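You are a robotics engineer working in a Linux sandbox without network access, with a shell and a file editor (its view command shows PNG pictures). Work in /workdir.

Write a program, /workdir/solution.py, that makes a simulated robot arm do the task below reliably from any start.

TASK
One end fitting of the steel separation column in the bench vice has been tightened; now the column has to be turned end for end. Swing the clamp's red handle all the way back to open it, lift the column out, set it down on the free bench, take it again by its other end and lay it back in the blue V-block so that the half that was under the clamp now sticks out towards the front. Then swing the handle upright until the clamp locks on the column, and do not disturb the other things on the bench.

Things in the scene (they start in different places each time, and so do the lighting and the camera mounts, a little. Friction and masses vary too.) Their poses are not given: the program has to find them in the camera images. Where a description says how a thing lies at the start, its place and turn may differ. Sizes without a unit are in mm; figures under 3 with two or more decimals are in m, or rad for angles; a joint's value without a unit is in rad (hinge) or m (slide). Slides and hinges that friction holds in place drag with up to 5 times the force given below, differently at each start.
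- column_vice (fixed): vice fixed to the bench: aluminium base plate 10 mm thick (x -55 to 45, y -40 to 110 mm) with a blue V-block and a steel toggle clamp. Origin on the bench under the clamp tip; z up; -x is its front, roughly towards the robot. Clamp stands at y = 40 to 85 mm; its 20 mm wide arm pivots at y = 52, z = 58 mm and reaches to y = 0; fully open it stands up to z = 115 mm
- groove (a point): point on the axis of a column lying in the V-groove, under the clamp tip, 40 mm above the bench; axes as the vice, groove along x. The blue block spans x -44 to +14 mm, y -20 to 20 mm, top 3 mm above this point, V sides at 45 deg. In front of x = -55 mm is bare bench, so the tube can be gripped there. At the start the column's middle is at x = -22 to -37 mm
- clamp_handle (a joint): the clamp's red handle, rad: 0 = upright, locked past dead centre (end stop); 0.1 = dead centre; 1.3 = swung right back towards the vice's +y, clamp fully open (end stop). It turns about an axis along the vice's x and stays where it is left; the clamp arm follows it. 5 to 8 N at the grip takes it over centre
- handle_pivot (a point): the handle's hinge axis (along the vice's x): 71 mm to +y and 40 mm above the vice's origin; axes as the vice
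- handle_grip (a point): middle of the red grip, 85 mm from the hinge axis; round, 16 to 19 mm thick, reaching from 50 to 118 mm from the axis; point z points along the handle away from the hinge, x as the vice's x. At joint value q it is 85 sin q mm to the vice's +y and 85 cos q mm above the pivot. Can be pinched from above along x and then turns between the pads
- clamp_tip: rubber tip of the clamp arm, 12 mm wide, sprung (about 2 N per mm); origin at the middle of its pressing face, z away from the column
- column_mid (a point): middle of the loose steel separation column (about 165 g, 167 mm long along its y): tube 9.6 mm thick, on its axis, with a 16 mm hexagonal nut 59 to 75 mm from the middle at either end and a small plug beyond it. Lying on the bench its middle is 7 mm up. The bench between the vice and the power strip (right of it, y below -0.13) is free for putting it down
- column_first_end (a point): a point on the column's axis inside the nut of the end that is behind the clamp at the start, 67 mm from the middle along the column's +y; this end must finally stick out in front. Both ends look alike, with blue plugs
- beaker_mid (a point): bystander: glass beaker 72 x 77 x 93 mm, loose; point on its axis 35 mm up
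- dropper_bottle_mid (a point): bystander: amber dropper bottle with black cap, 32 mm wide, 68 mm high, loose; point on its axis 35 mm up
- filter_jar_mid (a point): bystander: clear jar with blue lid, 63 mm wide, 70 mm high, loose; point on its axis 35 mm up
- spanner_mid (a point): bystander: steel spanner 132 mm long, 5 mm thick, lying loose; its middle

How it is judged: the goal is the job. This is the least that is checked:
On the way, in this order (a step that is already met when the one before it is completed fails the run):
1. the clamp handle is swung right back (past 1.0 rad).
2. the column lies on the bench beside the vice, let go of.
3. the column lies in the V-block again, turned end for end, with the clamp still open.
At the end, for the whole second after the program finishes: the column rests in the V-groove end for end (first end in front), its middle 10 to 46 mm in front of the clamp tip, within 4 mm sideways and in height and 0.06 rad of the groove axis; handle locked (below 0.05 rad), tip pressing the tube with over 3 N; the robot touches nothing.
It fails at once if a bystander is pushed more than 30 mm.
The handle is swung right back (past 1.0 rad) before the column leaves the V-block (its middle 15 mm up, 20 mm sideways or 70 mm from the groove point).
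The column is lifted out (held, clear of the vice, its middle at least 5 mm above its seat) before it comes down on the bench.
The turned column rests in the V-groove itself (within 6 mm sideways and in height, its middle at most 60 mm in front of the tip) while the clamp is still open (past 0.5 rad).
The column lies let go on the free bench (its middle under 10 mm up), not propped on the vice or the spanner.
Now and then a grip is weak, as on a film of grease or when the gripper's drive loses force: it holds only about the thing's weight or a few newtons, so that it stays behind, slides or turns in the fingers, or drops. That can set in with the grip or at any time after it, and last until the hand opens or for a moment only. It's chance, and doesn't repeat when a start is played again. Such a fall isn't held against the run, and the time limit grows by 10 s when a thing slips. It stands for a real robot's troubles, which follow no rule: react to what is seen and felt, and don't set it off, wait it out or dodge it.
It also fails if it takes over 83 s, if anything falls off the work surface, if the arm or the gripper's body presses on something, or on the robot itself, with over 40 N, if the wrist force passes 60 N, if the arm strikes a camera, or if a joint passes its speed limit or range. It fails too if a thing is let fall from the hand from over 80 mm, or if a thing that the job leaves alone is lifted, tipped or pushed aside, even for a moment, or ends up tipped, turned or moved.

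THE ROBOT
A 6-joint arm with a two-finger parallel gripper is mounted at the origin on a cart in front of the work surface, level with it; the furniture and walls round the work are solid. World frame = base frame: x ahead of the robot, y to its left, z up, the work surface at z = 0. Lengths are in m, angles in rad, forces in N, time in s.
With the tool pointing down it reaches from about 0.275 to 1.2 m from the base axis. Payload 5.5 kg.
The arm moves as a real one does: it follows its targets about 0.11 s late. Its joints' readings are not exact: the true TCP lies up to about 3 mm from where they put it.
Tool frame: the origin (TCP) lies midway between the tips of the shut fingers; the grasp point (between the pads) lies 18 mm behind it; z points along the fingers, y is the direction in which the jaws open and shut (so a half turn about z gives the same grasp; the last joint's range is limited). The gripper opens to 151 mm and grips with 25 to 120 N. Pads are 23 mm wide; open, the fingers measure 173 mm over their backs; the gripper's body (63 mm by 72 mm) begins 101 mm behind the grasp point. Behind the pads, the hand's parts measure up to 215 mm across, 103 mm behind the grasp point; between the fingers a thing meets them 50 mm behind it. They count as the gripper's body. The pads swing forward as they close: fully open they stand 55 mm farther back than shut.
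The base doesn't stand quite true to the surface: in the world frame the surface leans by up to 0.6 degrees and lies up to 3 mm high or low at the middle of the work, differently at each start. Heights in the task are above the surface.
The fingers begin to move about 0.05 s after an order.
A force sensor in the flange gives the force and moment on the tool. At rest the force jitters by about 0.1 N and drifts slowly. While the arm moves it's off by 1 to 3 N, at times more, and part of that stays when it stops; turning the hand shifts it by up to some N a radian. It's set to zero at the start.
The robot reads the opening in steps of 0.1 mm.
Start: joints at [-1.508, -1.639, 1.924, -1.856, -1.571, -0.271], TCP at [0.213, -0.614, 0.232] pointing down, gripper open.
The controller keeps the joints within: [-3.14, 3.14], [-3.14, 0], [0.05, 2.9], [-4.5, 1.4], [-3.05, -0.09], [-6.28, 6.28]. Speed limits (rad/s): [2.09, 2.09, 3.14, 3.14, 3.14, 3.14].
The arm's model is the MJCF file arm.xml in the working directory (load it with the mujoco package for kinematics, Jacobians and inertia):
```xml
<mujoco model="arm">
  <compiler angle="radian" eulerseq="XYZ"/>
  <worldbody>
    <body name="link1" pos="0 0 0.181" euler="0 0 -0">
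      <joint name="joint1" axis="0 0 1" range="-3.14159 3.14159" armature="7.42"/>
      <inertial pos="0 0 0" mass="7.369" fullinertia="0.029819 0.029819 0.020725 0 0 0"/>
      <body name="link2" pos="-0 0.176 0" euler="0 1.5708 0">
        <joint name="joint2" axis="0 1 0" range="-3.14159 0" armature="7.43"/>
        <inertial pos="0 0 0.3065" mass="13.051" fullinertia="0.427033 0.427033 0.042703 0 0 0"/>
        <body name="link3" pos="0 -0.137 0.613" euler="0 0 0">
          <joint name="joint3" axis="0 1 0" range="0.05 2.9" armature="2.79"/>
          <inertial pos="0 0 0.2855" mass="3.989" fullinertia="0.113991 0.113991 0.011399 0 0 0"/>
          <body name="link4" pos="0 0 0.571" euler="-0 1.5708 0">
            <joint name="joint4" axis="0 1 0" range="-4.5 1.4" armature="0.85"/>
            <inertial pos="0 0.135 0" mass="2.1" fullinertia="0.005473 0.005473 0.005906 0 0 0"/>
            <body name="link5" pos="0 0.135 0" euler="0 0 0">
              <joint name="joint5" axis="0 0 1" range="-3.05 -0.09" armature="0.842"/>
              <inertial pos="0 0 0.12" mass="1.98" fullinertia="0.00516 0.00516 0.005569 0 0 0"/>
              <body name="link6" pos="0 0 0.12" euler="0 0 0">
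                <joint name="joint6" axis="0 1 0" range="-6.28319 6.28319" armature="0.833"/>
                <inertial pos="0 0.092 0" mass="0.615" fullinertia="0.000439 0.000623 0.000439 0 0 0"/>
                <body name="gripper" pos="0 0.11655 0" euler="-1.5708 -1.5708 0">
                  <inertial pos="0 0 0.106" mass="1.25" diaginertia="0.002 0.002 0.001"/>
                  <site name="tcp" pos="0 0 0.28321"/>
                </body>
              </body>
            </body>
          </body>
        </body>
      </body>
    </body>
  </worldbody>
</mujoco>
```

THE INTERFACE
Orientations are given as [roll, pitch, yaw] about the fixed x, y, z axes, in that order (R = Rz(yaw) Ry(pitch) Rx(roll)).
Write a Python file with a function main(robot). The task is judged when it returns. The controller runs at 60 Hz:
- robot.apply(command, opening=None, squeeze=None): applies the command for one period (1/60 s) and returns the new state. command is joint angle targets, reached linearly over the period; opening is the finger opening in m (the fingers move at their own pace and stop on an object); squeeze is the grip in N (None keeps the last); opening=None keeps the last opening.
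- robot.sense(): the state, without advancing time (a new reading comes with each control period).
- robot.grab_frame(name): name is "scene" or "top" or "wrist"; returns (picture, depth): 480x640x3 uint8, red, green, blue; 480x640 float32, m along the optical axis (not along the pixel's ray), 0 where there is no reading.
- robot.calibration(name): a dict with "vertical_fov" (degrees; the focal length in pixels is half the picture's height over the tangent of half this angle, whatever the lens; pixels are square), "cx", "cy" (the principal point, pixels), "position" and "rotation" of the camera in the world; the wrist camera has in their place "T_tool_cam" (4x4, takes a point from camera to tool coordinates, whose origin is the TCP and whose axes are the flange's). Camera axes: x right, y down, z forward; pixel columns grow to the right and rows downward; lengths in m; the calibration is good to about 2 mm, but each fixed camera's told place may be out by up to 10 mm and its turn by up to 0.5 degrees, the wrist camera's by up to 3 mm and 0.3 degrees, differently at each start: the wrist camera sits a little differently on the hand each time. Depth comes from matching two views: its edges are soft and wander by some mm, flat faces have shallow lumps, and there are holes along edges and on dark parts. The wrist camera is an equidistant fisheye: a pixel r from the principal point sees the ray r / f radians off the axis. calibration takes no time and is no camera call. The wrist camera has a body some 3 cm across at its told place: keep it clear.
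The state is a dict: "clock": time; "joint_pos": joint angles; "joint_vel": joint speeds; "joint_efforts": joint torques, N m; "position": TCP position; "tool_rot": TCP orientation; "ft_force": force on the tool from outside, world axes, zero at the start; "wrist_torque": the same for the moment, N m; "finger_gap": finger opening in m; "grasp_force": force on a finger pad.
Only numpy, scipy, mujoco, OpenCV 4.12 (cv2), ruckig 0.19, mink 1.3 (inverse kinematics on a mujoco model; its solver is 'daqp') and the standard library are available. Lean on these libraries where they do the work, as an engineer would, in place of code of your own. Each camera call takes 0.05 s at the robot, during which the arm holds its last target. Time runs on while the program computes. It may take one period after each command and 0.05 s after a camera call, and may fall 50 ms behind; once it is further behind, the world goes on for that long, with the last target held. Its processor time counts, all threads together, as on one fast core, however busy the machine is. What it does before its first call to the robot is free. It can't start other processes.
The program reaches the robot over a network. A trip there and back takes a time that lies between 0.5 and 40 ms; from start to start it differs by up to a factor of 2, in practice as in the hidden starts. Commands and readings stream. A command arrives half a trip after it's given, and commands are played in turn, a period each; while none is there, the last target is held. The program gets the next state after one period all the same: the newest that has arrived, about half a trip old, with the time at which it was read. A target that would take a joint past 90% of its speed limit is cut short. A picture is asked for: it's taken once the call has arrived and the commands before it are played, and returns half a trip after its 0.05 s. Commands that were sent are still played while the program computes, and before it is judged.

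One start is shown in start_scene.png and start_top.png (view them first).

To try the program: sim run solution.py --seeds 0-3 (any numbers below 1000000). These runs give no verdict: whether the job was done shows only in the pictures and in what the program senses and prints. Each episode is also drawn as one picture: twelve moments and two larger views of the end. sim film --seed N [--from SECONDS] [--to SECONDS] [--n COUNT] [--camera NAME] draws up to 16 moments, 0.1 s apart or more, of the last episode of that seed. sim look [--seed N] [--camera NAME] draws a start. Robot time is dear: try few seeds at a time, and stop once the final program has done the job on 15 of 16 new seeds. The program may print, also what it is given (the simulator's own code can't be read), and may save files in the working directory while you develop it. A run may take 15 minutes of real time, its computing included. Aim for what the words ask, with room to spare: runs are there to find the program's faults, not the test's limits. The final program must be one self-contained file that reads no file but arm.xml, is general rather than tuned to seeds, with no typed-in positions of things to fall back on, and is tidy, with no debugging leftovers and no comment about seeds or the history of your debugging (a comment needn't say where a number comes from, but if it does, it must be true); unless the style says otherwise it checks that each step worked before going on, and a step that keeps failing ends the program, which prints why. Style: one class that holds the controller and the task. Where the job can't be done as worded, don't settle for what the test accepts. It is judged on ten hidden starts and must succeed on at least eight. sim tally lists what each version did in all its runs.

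```bash
cd /workdir; ls -la; sim --help; cat arm.xml | head -5; nproc
```

View /workdir/start_scene.png

View /workdir/start_top.png

```text
total 704
drwxr-xr-x  3 agent agent   4096 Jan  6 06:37 .
drwxr-xr-x 23 root  root    4096 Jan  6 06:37 ..
-rw-r--r--  1 agent agent   1917 Jan  1  1970 arm.xml
drwxr-xr-x  2 agent agent   4096 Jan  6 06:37 pics
-rw-r--r--  1 agent agent 345213 Jan  1  1970 start_scene.png
-rw-r--r--  1 agent agent 354231 Jan  1  1970 start_top.png
usage: sim [-h] {run,look,film,tally} ...

positional arguments:
  {run,look,film,tally}

options:
  -h, --help            show this help message and exit
<mujoco model="arm">
  <compiler angle="radian" eulerseq="XYZ"/>
  <worldbody>
    <body name="link1" pos="0 0 0.181" euler="0 0 -0">
      <joint name="joint1" axis="0 0 1" range="-3.14159 3.14159" armature="7.42"/>
4
```

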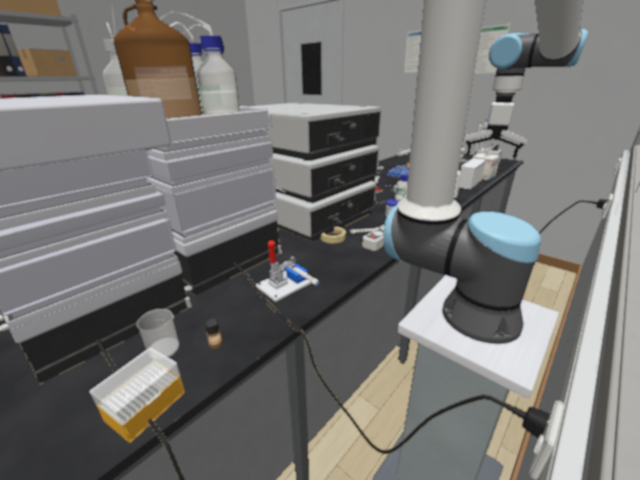

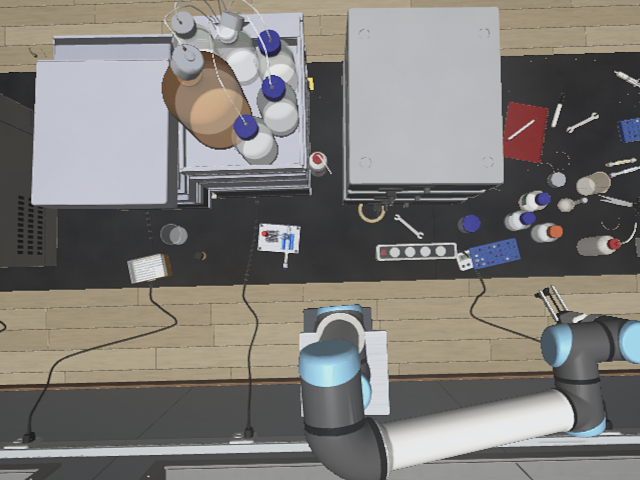

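```bash
cd /workdir; sim run --help; sim look --help; sim film --help; sim tally --help; ls pics; python -c "import matplotlib; print(matplotlib.__version__)"; python -V
mkdir -p dev data; cat > dev/p0.py <<'E'
import numpy as np, pickle, time
def main(robot):
    s=robot.sense(); print(s)
    d={'s':s}
    for n in ['scene','top','wrist']:
        c=robot.calibration(n); print(n,c)
        d[n]=(c,)+tuple(robot.grab_frame(n))
    print(robot.sense()['clock'])
    pickle.dump(d,open('/workdir/data/p0_%d.pkl'%(time.time()*1000),'wb'))
E
sim run dev/p0.py --seeds 0-3; ls data pics
```

```text
usage: sim run [-h] [--seeds SEEDS] [--film] program

positional arguments:
  program

options:
  -h, --help     show this help message and exit
  --seeds SEEDS
  --film
usage: sim look [-h] [--seed SEED] [--camera CAMERA]

options:
  -h, --help       show this help message and exit
  --seed SEED
  --camera CAMERA
usage: sim film [-h] [--seed SEED] [--from START] [--to STOP] [--n N]
                [--camera CAMERA]

options:
  -h, --help       show this help message and exit
  --seed SEED
  --from START
  --to STOP
  --n N
  --camera CAMERA
usage: sim tally [-h] [program]

positional arguments:
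  program

options:
  -h, --help  show this help message and exit
Python 3.13.15
seed 0: ran (1.46 s)
  peaks (forces smoothed over 0.04 s; joint_speed as a share of its limit): {'wrist_N': 0.03, 'joint_speed': 0.0}
  printed:
    {'clock': 0.0, 'joint_pos': array([-1.50800154, -1.63870062,  1.9242028 , -1.85629953, -1.57079858,
           -0.27100406]), 'joint_vel': array([ 0.00035522, -0.00017545, -0.00066211, -0.00062273, -0.00078116,
            0.00010539]), 'joint_efforts': array([-1.48597279e-01, -3.99187358e+01, -4.72320915e+01, -4.58418909e+00,
            3.38971561e-03,  1.94331093e-02]), 'position': array([ 0.21295826, -0.61413973,  0.23200933]), 'tool_rot': array([ 3.14159021e+00, -3.77461516e-07, -1.23699748e+00]), 'ft_force': array([0., 0., 0.]), 'wrist_torque': array([-4.26050118e-05, -5.99466128e-04,  3.62623295e-04]), 'grasp_force': 0.0, 'finger_gap': 0.150792}
    scene {'vertical_fov': 73.36006740639692, 'cx': 316.0405978654098, 'cy': 239.84978246651963, 'position': array([-0.13102302,  0.7463846 ,  0.54008099]), 'rotation': array([-2.02316954,  0.02786196, -2.44041217])}
    top {'vertical_fov': 56.318288128189316, 'cx': 318.0084028717216, 'cy': 234.32803385950336, 'position': array([0.42136321, 0.08447129, 1.66127895]), 'rotation': array([-3.08897399,  0.00462893, -1.57095156])}
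    wrist {'vertical_fov': 65.70646984690485, 'cx': 317.764047076696, 'cy': 243.06032463220401, 'T_tool_cam': array([[ 4.69508834e-04, -9.54213481e-01, -2.99126080e-01,
             7.83474499e-02],
           [ 9.99999889e-01,  4.58260956e-04,  1.07747208e-04,
             1.12838027e-02],
           [ 3.42639647e-05, -2.99126097e-01,  9.54213591e-01,
            -2.22894635e-01],
           [ 0.00000000e+00,  0.00000000e+00,  0.00000000e+00,
             1.00000000e+00]])}
    0.1583
seed 1: ran (1.47 s)
  peaks (forces smoothed over 0.04 s; joint_speed as a share of its limit): {'wrist_N': 0.06, 'joint_speed': 0.0}
  printed:
    {'clock': 0.0, 'joint_pos': array([-1.50799961, -1.63869889,  1.92420016, -1.85630118, -1.57079817,
           -0.27099898]), 'joint_vel': array([-0.00083254, -0.00019242,  0.00024604, -0.0005296 ,  0.0017921 ,
            0.00077864]), 'joint_efforts': array([ 3.96014442e-01, -4.04481424e+01, -4.71183710e+01, -4.55931318e+00,
            8.35220494e-02,  4.53465424e-02]), 'position': array([ 0.21295975, -0.61414153,  0.23201022]), 'tool_rot': array([ 3.14158992e+00, -2.96308545e-06, -1.23700063e+00]), 'ft_force': array([0., 0., 0.]), 'wrist_torque': array([0.00694815, 0.00463184, 0.00261814]), 'grasp_force': 0.0, 'finger_gap': 0.150792}
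    scene {'vertical_fov': 73.36006740639692, 'cx': 316.0405978654098, 'cy': 239.84978246651963, 'position': array([-0.10878875,  0.76922563,  0.53687396]), 'rotation': array([-2.02533274e+00, -1.17631371e-04, -2.39705330e+00])}
    top {'vertical_fov': 56.318288128189316, 'cx': 318.0084028717216, 'cy': 234.32803385950336, 'position': array([0.42957549, 0.08544126, 1.65129657]), 'rotation': array([-3.11745081e+00, -2.40927714e-03, -1.58994904e+00])}
    wrist {'vertical_fov': 65.70646984690485, 'cx': 317.764047076696, 'cy': 243.06032463220401, 'T_tool_cam': array([[ 4.69508834e-04, -9.54213481e-01, -2.99126080e-01,
             7.83474859e-02],
           [ 9.99999889e-01,  4.58260956e-04,  1.07747208e-04,
             1.12825725e-02],
           [ 3.42639647e-05, -2.99126097e-01,  9.54213591e-01,
            -2.22892958e-01],
           [ 0.00000000e+00,  0.00000000e+00,  0.00000000e+00,
             1.00000000e+00]])}
    0.1667
seed 2: ran (1.46 s)
  peaks (forces smoothed over 0.04 s; joint_speed as a share of its limit): {'wrist_N': 0.05, 'joint_speed': 0.0}
  printed:
    {'clock': 0.0, 'joint_pos': array([-1.50799726, -1.63869884,  1.92420135, -1.85629967, -1.57080017,
           -0.27099759]), 'joint_vel': array([-0.00018396, -0.00035145,  0.00081526,  0.00033102,  0.00136961,
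           -0.00075844]), 'joint_efforts': array([-2.72767892e-01, -3.99239374e+01, -4.72519180e+01, -4.58891493e+00,
            1.08110929e-03, -3.50297619e-02]), 'position': array([ 0.21296032, -0.61413981,  0.23200921]), 'tool_rot': array([ 3.14158873e+00,  2.18223843e-07, -1.23699967e+00]), 'ft_force': array([0., 0., 0.]), 'wrist_torque': array([-0.00010666,  0.00100941,  0.00076119]), 'grasp_force': 0.0, 'finger_gap': 0.150792}
    scene {'vertical_fov': 73.36006740639692, 'cx': 316.0405978654098, 'cy': 239.84978246651963, 'position': array([-0.13801349,  0.74855969,  0.54115881]), 'rotation': array([-2.03053886,  0.0061385 , -2.40954322])}
    top {'vertical_fov': 56.318288128189316, 'cx': 318.0084028717216, 'cy': 234.32803385950336, 'position': array([0.40271982, 0.06341644, 1.68340137]), 'rotation': array([-3.08691934,  0.01233684, -1.60084709])}
    wrist {'vertical_fov': 65.70646984690485, 'cx': 317.764047076696, 'cy': 243.06032463220401, 'T_tool_cam': array([[ 4.69508834e-04, -9.54213481e-01, -2.99126080e-01,
             7.83483797e-02],
           [ 9.99999889e-01,  4.58260956e-04,  1.07747208e-04,
             1.12872975e-02],
           [ 3.42639647e-05, -2.99126097e-01,  9.54213591e-01,
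            -2.22893922e-01],
           [ 0.00000000e+00,  0.00000000e+00,  0.00000000e+00,
             1.00000000e+00]])}
    0.1583
seed 3: ran (1.46 s)
  peaks (forces smoothed over 0.04 s; joint_speed as a share of its limit): {'wrist_N': 0.04, 'joint_speed': 0.0}
  printed:
    {'clock': 0.0, 'joint_pos': array([-1.50799893, -1.63869918,  1.92419967, -1.85629998, -1.57079548,
           -0.27100014]), 'joint_vel': array([-0.00065281,  0.00028439, -0.00037808,  0.00066008, -0.00055417,
           -0.00011496]), 'joint_efforts': array([-4.74006969e-01, -4.03667150e+01, -4.71936477e+01, -4.52092237e+00,
           -1.44387149e-04, -7.05739739e-03]), 'position': array([ 0.21296122, -0.6141411 ,  0.23201058]), 'tool_rot': array([ 3.14159262e+00, -3.27682492e-06, -1.23699879e+00]), 'ft_force': array([0., 0., 0.]), 'wrist_torque': array([-0.0054699 ,  0.00085674,  0.00416984]), 'grasp_force': 0.0, 'finger_gap': 0.150792}
    scene {'vertical_fov': 73.36006740639692, 'cx': 316.0405978654098, 'cy': 239.84978246651963, 'position': array([-0.13155711,  0.76333108,  0.53618945]), 'rotation': array([-2.01053246, -0.01235317, -2.39212397])}
    top {'vertical_fov': 56.318288128189316, 'cx': 318.0084028717216, 'cy': 234.32803385950336, 'position': array([0.40382051, 0.07009451, 1.67510703]), 'rotation': array([-3.09285522e+00,  2.75624145e-03, -1.58314626e+00])}
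    wrist {'vertical_fov': 65.70646984690485, 'cx': 317.764047076696, 'cy': 243.06032463220401, 'T_tool_cam': array([[ 4.69508834e-04, -9.54213481e-01, -2.99126080e-01,
             7.83480430e-02],
           [ 9.99999889e-01,  4.58260956e-04,  1.07747208e-04,
             1.12852162e-02],
           [ 3.42639647e-05, -2.99126097e-01,  9.54213591e-01,
            -2.22893185e-01],
           [ 0.00000000e+00,  0.00000000e+00,  0.00000000e+00,
             1.00000000e+00]])}
    0.1583
4 run
data:
p0_1799217454015.pkl
p0_1799217454044.pkl
p0_1799217454186.pkl
p0_1799217454313.pkl

pics:
Traceback (most recent call last):
  File "<string>", line 1, in <module>
    import matplotlib; print(matplotlib.__version__)
    ^^^^^^^^^^^^^^^^^
ModuleNotFoundError: No module named 'matplotlib'
```

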